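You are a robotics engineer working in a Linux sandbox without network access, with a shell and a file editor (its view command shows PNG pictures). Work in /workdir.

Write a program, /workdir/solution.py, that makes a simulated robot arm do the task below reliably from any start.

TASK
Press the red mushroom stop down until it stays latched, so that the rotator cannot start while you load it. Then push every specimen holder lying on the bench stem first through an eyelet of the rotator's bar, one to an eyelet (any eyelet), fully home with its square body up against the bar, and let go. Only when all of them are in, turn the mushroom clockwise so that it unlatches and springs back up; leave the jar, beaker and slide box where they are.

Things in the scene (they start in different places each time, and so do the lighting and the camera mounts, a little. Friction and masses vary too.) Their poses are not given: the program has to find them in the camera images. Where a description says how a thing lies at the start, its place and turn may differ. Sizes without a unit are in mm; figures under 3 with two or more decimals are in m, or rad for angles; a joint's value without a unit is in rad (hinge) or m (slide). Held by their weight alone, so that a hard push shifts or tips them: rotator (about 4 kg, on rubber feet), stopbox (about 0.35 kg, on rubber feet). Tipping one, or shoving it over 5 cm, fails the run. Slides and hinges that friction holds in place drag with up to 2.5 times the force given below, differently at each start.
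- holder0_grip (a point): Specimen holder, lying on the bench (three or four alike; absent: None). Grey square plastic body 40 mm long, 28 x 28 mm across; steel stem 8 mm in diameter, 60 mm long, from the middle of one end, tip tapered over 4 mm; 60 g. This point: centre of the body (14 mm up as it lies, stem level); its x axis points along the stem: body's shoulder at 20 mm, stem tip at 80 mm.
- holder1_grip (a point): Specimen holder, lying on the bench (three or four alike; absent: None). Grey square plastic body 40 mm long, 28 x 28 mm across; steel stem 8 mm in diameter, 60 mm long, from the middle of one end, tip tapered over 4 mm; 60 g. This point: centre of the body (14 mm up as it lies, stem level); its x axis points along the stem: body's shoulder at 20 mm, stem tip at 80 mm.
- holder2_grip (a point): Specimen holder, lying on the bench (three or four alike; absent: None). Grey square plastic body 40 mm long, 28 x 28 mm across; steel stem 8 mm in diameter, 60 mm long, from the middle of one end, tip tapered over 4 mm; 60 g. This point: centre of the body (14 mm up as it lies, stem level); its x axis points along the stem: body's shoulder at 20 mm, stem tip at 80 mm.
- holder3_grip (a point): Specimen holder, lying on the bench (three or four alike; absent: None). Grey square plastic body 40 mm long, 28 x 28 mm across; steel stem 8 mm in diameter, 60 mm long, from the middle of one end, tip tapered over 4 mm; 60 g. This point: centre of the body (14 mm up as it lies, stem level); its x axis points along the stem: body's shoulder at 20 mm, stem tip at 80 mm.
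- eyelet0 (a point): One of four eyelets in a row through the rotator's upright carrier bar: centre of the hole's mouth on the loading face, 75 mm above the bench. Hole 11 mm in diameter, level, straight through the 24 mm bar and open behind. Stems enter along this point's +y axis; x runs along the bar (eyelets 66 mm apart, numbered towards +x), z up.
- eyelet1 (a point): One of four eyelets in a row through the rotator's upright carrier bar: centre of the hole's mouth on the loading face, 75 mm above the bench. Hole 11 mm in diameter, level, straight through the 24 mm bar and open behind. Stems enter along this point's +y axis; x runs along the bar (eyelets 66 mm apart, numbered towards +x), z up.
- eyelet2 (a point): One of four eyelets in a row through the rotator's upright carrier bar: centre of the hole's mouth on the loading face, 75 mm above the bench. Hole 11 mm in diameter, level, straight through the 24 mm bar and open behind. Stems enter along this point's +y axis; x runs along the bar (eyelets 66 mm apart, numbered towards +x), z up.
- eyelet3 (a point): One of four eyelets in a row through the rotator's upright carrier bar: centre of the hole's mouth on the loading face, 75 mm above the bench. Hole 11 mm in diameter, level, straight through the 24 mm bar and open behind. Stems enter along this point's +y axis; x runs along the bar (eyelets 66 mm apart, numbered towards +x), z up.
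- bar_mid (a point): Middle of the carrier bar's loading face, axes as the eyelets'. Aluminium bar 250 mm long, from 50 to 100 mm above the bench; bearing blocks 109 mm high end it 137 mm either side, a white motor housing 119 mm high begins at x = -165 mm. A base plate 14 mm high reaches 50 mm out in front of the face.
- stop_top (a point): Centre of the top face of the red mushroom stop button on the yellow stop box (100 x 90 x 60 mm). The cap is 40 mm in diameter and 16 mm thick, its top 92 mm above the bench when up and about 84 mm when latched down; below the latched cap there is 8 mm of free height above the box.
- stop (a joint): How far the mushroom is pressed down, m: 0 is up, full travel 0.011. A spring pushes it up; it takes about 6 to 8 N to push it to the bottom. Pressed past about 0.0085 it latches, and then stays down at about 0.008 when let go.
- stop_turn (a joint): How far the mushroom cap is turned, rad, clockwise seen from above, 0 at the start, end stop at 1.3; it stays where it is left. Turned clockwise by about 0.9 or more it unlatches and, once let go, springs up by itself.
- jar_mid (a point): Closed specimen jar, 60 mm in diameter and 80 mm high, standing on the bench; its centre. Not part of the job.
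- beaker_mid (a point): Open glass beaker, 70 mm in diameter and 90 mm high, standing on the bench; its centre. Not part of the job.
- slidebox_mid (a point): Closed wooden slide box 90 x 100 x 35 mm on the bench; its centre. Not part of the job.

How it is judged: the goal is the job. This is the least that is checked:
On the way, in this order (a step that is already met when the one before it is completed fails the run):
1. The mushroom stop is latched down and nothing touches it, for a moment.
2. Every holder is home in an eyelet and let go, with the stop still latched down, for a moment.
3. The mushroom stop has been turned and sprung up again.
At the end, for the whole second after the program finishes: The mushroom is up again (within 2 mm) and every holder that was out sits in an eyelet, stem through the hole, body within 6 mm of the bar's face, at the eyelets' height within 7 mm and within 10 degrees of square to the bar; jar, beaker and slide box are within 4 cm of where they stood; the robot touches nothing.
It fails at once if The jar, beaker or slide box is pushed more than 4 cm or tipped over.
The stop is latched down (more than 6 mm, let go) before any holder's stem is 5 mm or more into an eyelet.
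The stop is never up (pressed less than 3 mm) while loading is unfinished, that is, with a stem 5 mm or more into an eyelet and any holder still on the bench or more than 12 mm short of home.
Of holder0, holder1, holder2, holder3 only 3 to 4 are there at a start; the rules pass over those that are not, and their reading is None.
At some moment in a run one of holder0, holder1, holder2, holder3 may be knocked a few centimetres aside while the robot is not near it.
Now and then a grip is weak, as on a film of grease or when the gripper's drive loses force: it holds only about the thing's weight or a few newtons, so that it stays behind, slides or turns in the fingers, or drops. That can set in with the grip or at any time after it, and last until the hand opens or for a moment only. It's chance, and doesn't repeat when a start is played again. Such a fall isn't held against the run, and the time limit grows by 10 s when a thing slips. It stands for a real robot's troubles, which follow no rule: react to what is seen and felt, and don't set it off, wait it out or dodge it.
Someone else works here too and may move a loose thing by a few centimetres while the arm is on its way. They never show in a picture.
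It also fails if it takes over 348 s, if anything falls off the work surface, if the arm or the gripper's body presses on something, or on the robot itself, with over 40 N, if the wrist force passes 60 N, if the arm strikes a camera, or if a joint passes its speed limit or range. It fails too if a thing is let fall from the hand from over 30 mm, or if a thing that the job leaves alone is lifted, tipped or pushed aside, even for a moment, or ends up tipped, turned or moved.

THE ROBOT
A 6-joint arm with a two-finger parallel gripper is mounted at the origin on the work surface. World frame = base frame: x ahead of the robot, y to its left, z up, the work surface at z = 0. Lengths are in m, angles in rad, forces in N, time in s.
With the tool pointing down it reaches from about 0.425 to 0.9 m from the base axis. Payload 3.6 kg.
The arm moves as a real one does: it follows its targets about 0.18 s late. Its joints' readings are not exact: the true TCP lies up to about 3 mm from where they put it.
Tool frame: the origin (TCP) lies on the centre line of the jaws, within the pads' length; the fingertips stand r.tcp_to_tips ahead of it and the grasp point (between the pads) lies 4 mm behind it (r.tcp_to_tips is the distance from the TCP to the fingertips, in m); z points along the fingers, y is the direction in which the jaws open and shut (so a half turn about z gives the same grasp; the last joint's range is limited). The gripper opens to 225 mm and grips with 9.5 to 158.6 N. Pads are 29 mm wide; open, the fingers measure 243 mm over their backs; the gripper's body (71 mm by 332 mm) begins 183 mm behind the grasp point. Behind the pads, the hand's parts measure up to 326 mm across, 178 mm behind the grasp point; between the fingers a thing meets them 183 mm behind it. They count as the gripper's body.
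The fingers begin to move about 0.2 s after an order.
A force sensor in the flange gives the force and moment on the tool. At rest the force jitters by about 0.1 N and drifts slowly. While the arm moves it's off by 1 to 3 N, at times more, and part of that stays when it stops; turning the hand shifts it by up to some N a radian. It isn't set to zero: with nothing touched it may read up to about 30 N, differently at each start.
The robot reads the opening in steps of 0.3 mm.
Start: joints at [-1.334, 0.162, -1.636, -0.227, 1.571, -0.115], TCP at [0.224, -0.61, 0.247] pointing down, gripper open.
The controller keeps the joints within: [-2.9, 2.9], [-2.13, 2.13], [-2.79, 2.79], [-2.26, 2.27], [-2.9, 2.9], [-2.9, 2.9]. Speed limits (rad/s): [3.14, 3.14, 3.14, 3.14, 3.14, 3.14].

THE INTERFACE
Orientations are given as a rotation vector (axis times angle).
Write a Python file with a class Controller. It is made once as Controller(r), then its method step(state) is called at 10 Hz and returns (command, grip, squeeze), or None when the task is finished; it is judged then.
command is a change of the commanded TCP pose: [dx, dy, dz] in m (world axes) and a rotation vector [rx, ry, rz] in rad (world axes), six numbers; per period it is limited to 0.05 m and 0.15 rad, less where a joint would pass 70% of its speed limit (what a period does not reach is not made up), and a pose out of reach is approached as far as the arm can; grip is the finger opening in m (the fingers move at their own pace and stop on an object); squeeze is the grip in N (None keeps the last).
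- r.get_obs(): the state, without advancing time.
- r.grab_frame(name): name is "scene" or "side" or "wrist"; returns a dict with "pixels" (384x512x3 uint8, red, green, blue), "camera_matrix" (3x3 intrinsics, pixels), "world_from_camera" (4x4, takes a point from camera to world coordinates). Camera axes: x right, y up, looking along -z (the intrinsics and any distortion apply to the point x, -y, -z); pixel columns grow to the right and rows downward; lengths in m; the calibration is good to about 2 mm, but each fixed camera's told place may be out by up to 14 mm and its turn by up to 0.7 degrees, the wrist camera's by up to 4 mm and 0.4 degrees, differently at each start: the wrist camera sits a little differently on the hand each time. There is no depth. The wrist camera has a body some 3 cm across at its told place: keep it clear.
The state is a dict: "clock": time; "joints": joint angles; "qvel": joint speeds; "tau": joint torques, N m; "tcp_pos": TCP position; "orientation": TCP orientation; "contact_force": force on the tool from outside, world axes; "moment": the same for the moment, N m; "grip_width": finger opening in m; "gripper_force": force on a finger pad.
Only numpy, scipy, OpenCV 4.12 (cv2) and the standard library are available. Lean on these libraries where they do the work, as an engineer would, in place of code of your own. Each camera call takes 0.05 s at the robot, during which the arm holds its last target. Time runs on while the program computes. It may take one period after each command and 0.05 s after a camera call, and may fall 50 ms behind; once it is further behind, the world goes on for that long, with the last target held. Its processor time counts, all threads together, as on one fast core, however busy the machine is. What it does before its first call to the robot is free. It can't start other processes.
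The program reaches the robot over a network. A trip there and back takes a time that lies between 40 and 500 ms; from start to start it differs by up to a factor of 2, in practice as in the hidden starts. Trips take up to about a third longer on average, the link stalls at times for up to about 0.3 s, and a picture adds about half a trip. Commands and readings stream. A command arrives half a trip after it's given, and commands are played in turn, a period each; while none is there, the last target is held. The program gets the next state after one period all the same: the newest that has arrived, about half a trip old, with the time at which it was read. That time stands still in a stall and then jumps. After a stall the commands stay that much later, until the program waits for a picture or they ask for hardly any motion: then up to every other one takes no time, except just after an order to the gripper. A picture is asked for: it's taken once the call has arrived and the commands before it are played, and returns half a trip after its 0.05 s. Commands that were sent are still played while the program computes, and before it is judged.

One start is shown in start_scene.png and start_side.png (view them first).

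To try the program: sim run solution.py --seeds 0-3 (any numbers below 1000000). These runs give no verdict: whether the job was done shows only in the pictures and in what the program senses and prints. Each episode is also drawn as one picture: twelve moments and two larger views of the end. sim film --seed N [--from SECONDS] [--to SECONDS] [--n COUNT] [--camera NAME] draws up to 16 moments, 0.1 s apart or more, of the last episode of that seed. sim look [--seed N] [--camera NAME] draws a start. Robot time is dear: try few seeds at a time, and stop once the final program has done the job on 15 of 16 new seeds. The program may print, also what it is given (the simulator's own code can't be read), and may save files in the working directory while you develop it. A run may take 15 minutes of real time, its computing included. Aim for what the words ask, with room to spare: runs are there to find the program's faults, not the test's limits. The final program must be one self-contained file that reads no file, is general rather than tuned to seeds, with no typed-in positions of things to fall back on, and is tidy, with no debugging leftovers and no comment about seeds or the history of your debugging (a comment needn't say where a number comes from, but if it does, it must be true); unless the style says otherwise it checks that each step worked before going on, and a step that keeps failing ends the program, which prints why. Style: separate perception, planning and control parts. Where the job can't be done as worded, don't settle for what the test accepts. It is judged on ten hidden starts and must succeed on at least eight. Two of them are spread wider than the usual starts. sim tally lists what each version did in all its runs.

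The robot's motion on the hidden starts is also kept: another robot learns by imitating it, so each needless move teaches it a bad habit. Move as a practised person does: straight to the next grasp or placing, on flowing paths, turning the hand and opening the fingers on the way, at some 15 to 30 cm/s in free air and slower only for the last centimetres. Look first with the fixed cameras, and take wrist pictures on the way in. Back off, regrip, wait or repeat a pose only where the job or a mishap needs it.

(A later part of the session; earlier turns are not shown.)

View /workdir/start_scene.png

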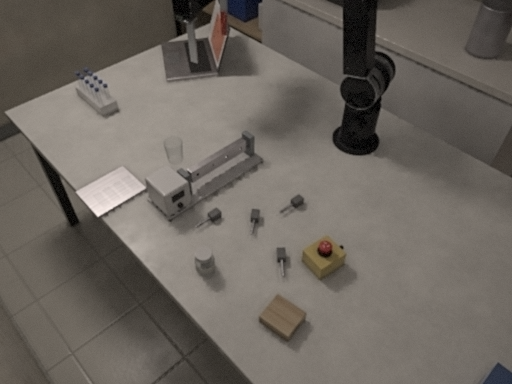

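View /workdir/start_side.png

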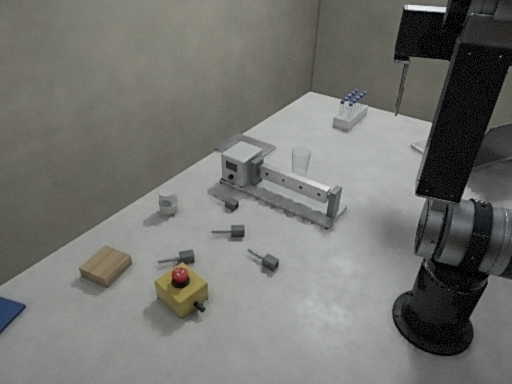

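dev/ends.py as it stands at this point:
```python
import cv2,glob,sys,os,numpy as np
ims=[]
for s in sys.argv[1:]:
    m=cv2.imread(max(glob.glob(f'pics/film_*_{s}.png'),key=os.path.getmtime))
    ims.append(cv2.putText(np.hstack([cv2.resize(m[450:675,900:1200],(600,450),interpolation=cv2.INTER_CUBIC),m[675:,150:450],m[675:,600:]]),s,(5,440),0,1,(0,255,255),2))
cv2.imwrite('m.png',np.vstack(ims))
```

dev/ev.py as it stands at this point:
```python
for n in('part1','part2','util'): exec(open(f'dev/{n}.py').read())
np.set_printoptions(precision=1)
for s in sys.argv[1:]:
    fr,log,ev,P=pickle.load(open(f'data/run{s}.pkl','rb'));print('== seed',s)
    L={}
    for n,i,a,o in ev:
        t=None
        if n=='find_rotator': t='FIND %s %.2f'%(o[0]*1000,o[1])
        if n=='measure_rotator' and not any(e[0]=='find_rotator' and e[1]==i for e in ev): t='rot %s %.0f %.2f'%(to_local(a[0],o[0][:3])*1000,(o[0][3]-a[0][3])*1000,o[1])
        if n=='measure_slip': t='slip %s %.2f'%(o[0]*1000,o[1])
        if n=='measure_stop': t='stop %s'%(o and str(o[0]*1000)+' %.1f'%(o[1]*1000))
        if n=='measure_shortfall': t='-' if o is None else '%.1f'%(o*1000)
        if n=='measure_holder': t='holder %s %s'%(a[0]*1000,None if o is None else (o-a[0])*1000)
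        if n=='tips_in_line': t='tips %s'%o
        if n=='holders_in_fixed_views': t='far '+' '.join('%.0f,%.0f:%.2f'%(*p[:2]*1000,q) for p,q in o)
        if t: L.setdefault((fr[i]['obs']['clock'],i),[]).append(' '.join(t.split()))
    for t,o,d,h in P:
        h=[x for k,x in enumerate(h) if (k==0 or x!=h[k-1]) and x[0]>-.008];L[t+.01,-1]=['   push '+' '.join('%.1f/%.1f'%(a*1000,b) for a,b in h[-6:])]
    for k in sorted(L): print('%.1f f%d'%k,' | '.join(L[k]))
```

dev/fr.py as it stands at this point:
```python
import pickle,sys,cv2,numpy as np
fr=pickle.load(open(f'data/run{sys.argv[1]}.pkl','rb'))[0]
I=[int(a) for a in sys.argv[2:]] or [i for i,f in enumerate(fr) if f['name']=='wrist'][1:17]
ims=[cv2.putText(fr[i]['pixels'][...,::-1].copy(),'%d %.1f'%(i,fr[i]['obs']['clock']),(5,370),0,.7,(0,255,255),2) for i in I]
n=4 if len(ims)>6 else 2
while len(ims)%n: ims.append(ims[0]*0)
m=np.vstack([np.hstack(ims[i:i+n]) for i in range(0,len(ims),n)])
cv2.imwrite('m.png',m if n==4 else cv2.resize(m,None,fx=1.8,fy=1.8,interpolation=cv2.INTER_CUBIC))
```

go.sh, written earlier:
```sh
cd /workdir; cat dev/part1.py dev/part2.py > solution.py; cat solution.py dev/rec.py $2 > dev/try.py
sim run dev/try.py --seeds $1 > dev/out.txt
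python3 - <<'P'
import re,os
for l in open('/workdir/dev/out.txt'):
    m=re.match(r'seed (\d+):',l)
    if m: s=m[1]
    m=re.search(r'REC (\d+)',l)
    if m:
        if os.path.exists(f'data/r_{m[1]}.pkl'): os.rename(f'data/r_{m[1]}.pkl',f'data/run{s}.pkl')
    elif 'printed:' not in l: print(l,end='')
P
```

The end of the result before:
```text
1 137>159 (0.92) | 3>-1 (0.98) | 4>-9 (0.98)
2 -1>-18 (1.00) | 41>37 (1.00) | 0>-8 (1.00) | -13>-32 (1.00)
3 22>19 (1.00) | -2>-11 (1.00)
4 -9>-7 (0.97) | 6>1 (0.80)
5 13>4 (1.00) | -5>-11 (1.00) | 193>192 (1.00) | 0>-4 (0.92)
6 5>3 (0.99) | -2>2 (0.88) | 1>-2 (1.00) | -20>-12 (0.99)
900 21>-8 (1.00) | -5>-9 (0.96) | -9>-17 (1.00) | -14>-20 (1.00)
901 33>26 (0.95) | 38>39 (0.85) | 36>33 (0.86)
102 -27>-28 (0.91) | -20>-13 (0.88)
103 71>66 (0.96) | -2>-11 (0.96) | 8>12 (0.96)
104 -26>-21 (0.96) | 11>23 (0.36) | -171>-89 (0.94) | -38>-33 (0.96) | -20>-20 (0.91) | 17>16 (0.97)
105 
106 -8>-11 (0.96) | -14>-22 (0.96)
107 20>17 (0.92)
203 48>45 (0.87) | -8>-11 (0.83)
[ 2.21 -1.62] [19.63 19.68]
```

```bash
cd /workdir && cat dev/part1.py dev/part2.py > solution.py && sed -n '/def insert/,/def free_hand/p' solution.py; md5sum solution.py; sim run solution.py --seeds 300-303 | grep -v "printed:\|drawn" && python3 dev/ends.py 300 301 302 303
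```

View /workdir/m.png

```text
    def insert(self, grasp, eyelet):
        """Thread the stem, slide the holder home and let go; or plan the way out and return False."""
        arm, bench, inward = self.arm, self.bench, self.bench.inward
        level = grasp.hand(shifted(seat_pose(bench.rotator, eyelet), 0, *AIM_OFFSETS[self.misses]))
        home = level + UP * grasp.droop * (SHOULDER + BAR[1, 1] / 2)
        mouth = level + UP * grasp.droop * STEM_TIP - inward * (STEM_TIP - SHOULDER)
        short, felt = np.inf, False
        if (yield from self.thread(mouth)):
            short, felt = yield from self.slide_home(mouth, home, 0.08 if grasp.droop < 0.02 else 0.03)
        if short > 4 * MM or arm.fingers_empty() or not (
                felt or self.measure_grasp(self.cameras.wrist(), grasp, 2 * SAG)):
            arm.exit = [Waypoint(mouth - inward * 10 * MM, 0.07), Waypoint(mouth - inward * 22 * MM, 0.05)]
            return False
        bench.shortfalls[eyelet], self.misses = 0.0, 0
        bench.count = max(bench.count, len(bench.shortfalls))
        yield from arm.move(Waypoint(home - inward * (short + 0.4 * MM)))  # let go under load, it would spring back
        yield from arm.grip(Grasp.opening, 0.3)
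        if not (felt and bench.holders):
            yield from self.inspect_load(grasp, eyelet)
        return True

    def inspect_load(self, grasp, eyelet):
        """Having let go of a holder, see that it and the others are home."""
        if grasp.backward:
            yield from self.take_stock()
            return
        yield from self.arm.wait(0.2)
        view = self.cameras.wrist()
        self.bench.update_rotator(view, search=False)
        if eyelet not in self.bench.check_seated(view):
            self.bench.doubt = True

    def reseat(self, eyelet):
        """Nudge a holder that sits short in its eyelet home with the closed fingers."""
        arm, bench, inward = self.arm, self.bench, self.bench.inward
        seat, shortfall = seat_pose(bench.rotator, eyelet), bench.shortfalls[eyelet]
        behind = Grasp(False, along=-(SHOULDER + 3.5 * MM + PAD_HALF), rise=-4 * MM)
        home, contact = behind.hand(seat), behind.hand(shifted(seat, x=-shortfall, z=-SAG * shortfall))
        yield from arm.travel(overhead(contact - inward * 20 * MM), 0.0)
        yield from arm.resynchronise(4 * MM)
        yield from arm.wait(1.5, arm.fingers_empty)
        yield from self.slide_home(contact, home, 0.025, [Waypoint(contact - inward * 20 * MM, NEAR_SPEED, 10 * MM),
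                                                          Waypoint(contact - inward * 6 * MM, 0.05)])
        arm.exit = [Waypoint(home - inward * 12 * MM, 0.04, 4 * MM)]
        bench.nudged.add(eyelet)
        yield from self.take_stock()

    def free_hand(self, grasp, origin):
c2ad6c6b3f40abca52e8adfa5cec2fd2  solution.py
seed 300: ran (61.7 s, 0.44 s of it while the program computed)
  peaks (forces smoothed over 0.04 s; joint_speed as a share of its limit): {'wrist_N': 16.25, 'joint_speed': 0.45}; upsets: ['stopbox was moved 15 mm at 6.5 s']
    28.4 s: the holder slipped out of the fingers
    Done: 3 holders are loaded and the stop is up.
seed 301: ran (59.12 s, 0.7 s of it while the program computed)
  peaks (forces smoothed over 0.04 s; joint_speed as a share of its limit): {'wrist_N': 17.62, 'joint_speed': 0.28}; upsets: ['stopbox was moved 23 mm at 6.8 s']
    42.5 s: the stem did not go in
    Done: 3 holders are loaded and the stop is up.
seed 302: ran (69.73 s, 0.81 s of it while the program computed)
  peaks (forces smoothed over 0.04 s; joint_speed as a share of its limit): {'wrist_N': 11.43, 'joint_speed': 0.49}; upsets: ['stopbox was moved 35 mm at 6.8 s']
    37.3 s: the holder slipped out of the fingers
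    Done: 4 holders are loaded and the stop is up.
seed 303: ran (77.93 s, 3.05 s of it while the program computed)
  peaks (forces smoothed over 0.04 s; joint_speed as a share of its limit): {'wrist_N': 16.21, 'joint_speed': 0.39}; upsets: ['holder2 knocked at 48.0 s']
    38.3 s: a holder is not where it was seen
    52.8 s: a holder is not fully home
    63.1 s: a holder is not where it was seen
    65.9 s: a holder is not where it was seen
    Done: 3 holders are loaded and the stop is up.
4 run
```

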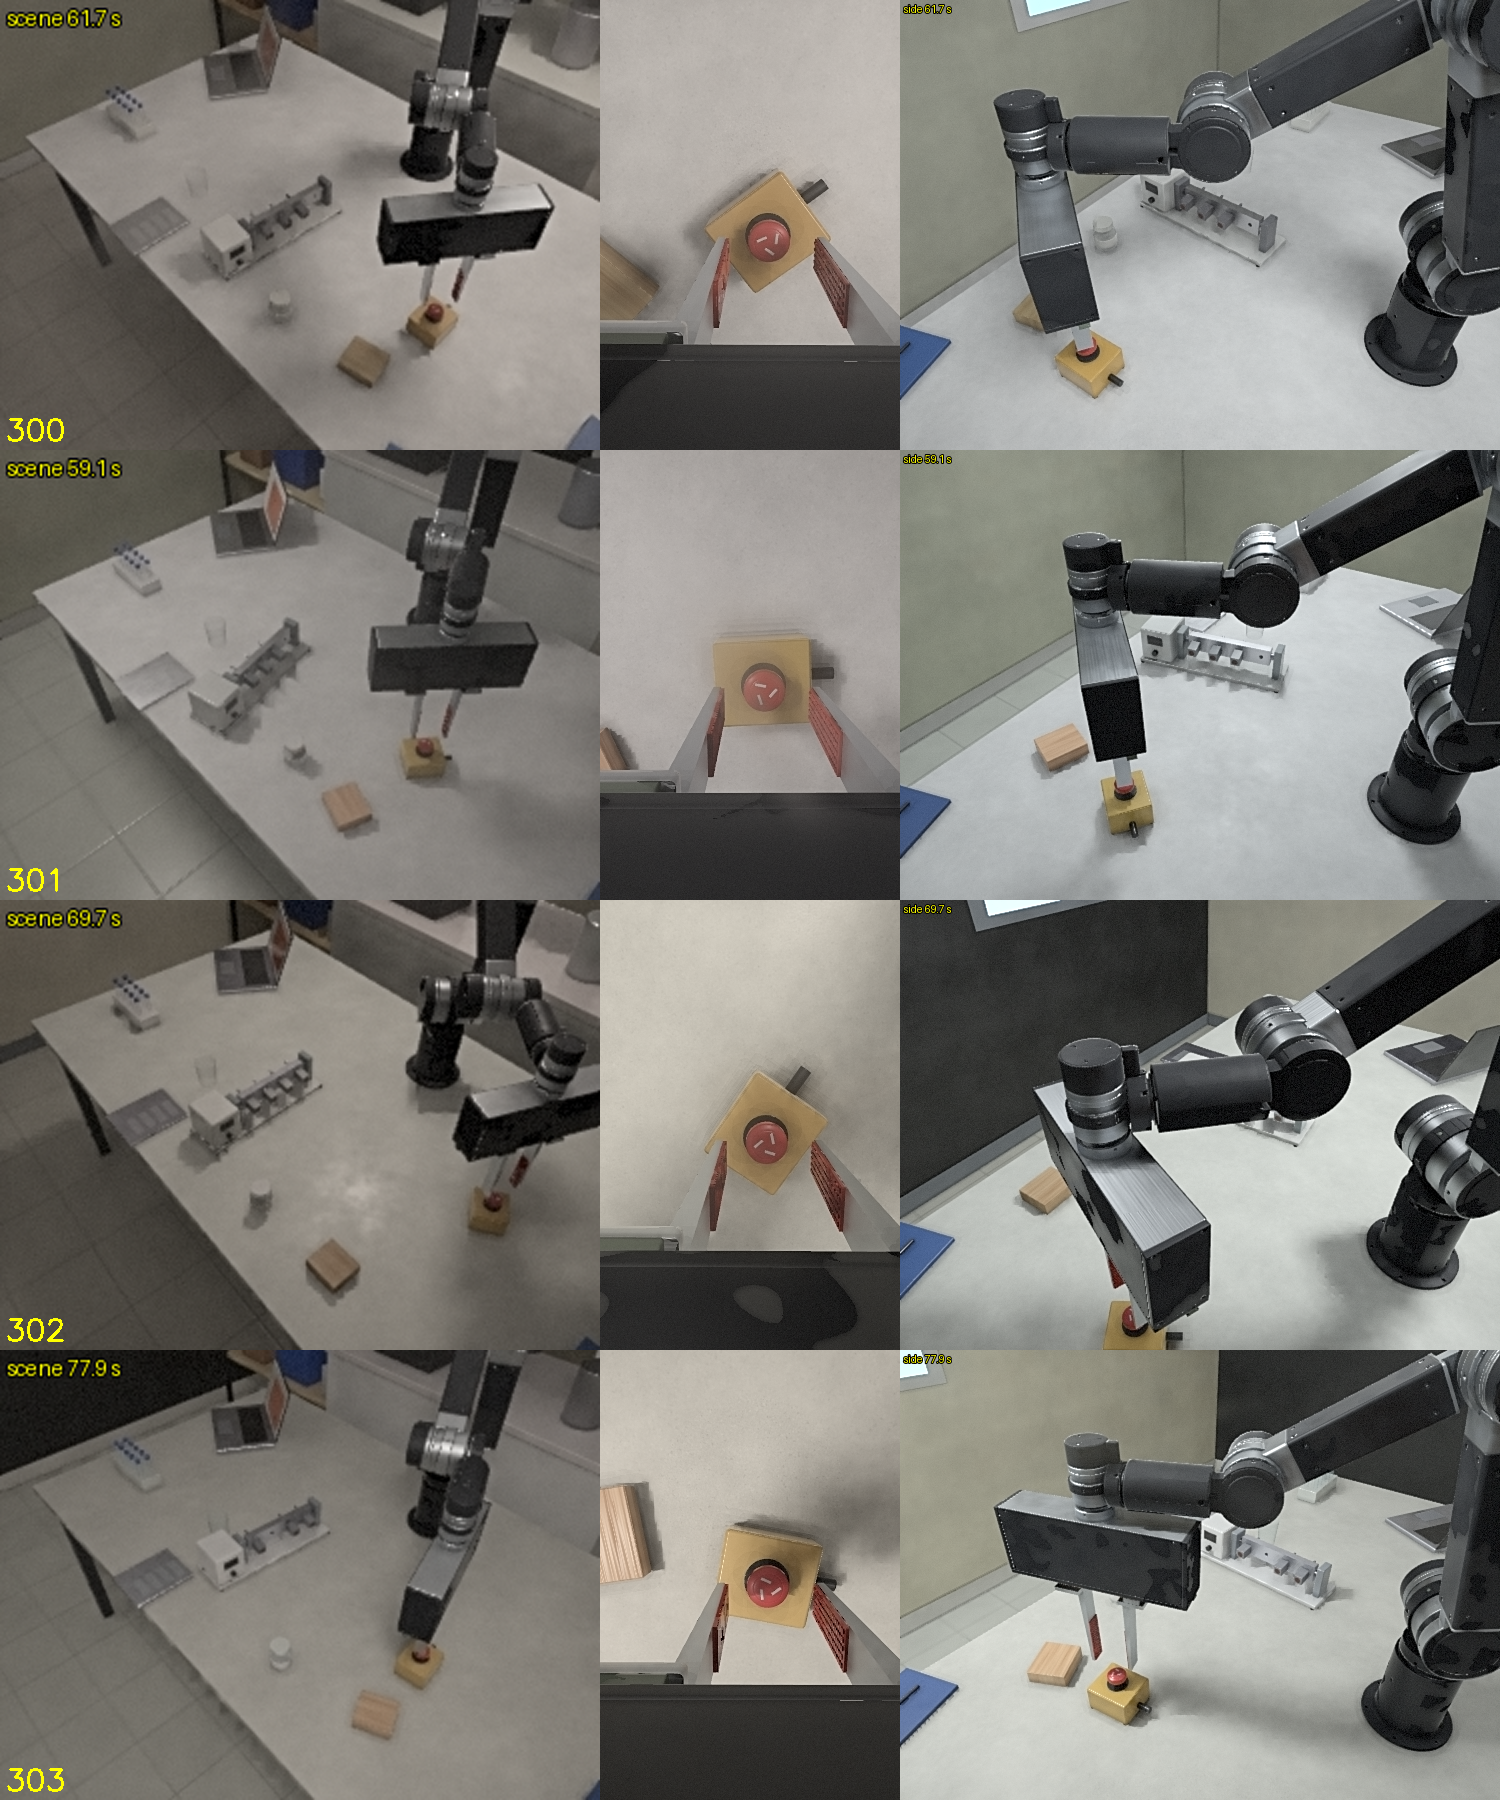

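```bash
cd /workdir && bash dev/go.sh 301,303; python3 dev/ev.py 301 303 | cut -c1-230; python3 dev/fr.py 303
```

View /workdir/m.png

```text
seed 301: ran (55.56 s, 0.6 s of it while the program computed)
  peaks (forces smoothed over 0.04 s; joint_speed as a share of its limit): {'wrist_N': 14.15, 'joint_speed': 0.28}; upsets: ['stopbox was moved 23 mm at 6.8 s']
    Done: 3 holders are loaded and the stop is up.
seed 303: ran (77.83 s, 2.02 s of it while the program computed)
  peaks (forces smoothed over 0.04 s; joint_speed as a share of its limit): {'wrist_N': 17.64, 'joint_speed': 0.39}; upsets: ['holder2 knocked at 48.2 s']
    41.2 s: a holder is not where it was seen
    55.8 s: a holder is not fully home
    66.1 s: a holder is not where it was seen
    Done: 3 holders are loaded and the stop is up.
seed 301 drawn, picture: /workdir/pics/film_69_301.png
seed 303 drawn, picture: /workdir/pics/film_69_303.png
2 run
== seed 301
1.4 f2 far 646,251:0.78 497,211:0.67 504,112:0.62
5.1 f3 FIND [ 579.4 -204.2 -2.7 -2918.1] 0.71
8.1 f4 stop [ 500.5 342.9 0. 2487.6] 93.9
8.1 f-1    push 12.8/12.9 12.7/8.7 12.6/4.4 11.2/3.8 10.3/4.4 7.3/-1.0
13.8 f5 holder [488.8 209.9 11.8 344.2] [ -0.5 -10.5 -0. -43. ]
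18.5 f6 slip [ 0.2 0.9 -0.1 5.7 -18.4] 0.84 | rot [-0.3 0.3 0.4] 0 0.60 | - | - | - | -
18.5 f-1    push -5.1/0.0 -4.0/-0.1 -3.3/-0.6 -0.7/-0.0 1.7/-0.6 2.5/-1.1
20.4 f-1    push 39.0/0.7 45.4/0.3 49.9/-1.0 57.5/-0.5 59.0/-0.2 59.5/8.7
25.1 f7 holder [ 495.6 110.9 11.8 -471.2] [ 1.3 -12.6 -0. 24.1]
29.3 f8 slip [ -1.5 0.4 -0. 0.1 -46.4] 0.84 | rot [-0.1 -0.6 -0.5] -0 0.60 | - | 1.0 | - | -
29.3 f-1    push -6.3/0.0 -4.3/0.0 -3.0/-0.3 -1.6/0.0 0.6/0.2
31.1 f-1    push 38.9/0.6 43.3/1.8 52.4/0.4 57.8/1.2 58.9/1.7 59.5/8.5
36.2 f9 holder [ 638.1 250.4 11.8 -1503.7] [ 4.9 -10.3 0. 96.7]
40.8 f10 slip [ 1.1 0.2 -0.1 -4.4 -26. ] 0.84 | rot [0.5 1.3 1. ] 2 0.55 | - | 0.5 | 0.5 | -
40.8 f-1    push -5.3/0.0 -4.1/0.0 -2.3/0.4 -0.4/0.5
42.5 f-1    push 47.5/0.5 53.6/0.4 56.7/1.8 58.2/1.2 59.3/1.9 59.7/7.0
45.3 f11 rot [0.2 0.1 1.5] -2 0.40 | 0.5 | 0.5 | -0.5 | 16.0
48.4 f12 stop [ 497.6 339.7 0. 2494. ] 86.5
50.1 f13 tips True
50.6 f14 far
54.1 f15 stop [ 498.1 339.4 0. 2477.4] 92.8
== seed 303
1.5 f2 far 433,225:0.70 535,-148:0.52 430,-165:0.51 722,-244:0.35
4.6 f3 FIND [ 467.5 -263.2 -1.3 3071.6] 0.77
7.9 f4 stop [517.1 348.4 0. 142.6] 96.3
7.9 f-1    push 12.0/5.6 12.2/5.9 12.7/7.8 11.8/3.1 10.1/4.0 5.1/0.1
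13.2 f5 holder [443.7 247.6 12.4 -30. ] [ -7.9 -18.1 0. 48. ]
18.1 f6 slip [ 0.7 0.5 0.7 -0.5 -15.1] 1.05 | rot [-0.2 0.3 -0. ] -2 0.52 | - | - | - | -
18.1 f-1    push -3.4/-0.6 -1.8/0.5 -0.3/0.5 0.9/-0.3 2.6/0.8 2.8/1.1
20.2 f-1    push 63.4/1.6 63.5/1.6 63.6/1.7 63.7/1.4 63.7/1.7 63.7/1.8
24.3 f7 slip [ -4.4 0.1 1. 0.1 -24. ] 0.64
25.5 f8 rot [ 0.7 -1.1 0. ] 1 0.63 | 14.5 | - | - | 0.0
29.0 f9 holder [ 440.2 -141.8 12.4 1032.5] [ -6.2 -11.7 -0. 148.5]
34.6 f10 slip [-2.4 0.4 -1.2 0.8 20.6] 1.00 | rot [-0.1 0.9 -0.4] -3 0.67 | - | - | - | 0.0
34.6 f-1    push -5.7/0.0 -3.5/0.1 -1.8/-0.2 0.3/0.5 1.4/0.4 2.3/2.5
36.5 f-1    push 46.1/-4.2 52.0/-3.4 55.8/-3.5 58.0/-3.2 59.7/-3.4 60.1/7.2
41.2 f11 holder [ 732.3 -221. 12.4 -3201.6] None
42.4 f13 far 545,-125:0.51
45.0 f14 holder [ 545.1 -125.4 12.4 1413.7] [ -7.8 -14.7 -0. 146.6]
51.0 f15 slip [-1. 0.2 0. -5.4 23.9] 1.00 | rot [-0.5 0.9 1.8] 2 0.63 | - | - | 0.5 | 6.0
51.0 f-1    push -7.5/0.0 -5.2/0.0 -4.1/0.0 -2.4/0.4 0.2/0.6 1.9/0.1
52.9 f-1    push 43.2/1.4 49.1/0.7 54.2/1.1 57.7/1.3 58.3/1.2 59.8/5.1
55.7 f16 rot [ 1.3 0.3 -0.7] 3 0.55 | 0.0 | - | 0.5 | 7.0
57.9 f-1    push -5.8/0.0 -3.8/0.9 -1.1/2.6 1.6/1.0 3.9/1.6 5.0/13.2
61.8 f17 FIND [ 468.2 -264.4 -1.3 3074. ] 0.78 | 0.5 | - | 0.0 | 0.0
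63.4 f19 far 666,-214:0.33 626,-210:0.31
65.9 f20 holder [ 666.4 -214. 12.4 -157.1] None | holder [ 544.7 -229.7 26.4 30. ] None
67.1 f22 far
70.6 f23 stop [513.7 346.3 0. 147.6] 84.9
72.3 f24 tips True
72.8 f25 far
76.3 f26 stop [514.1 346.2 0. 156.7] 92.1
```

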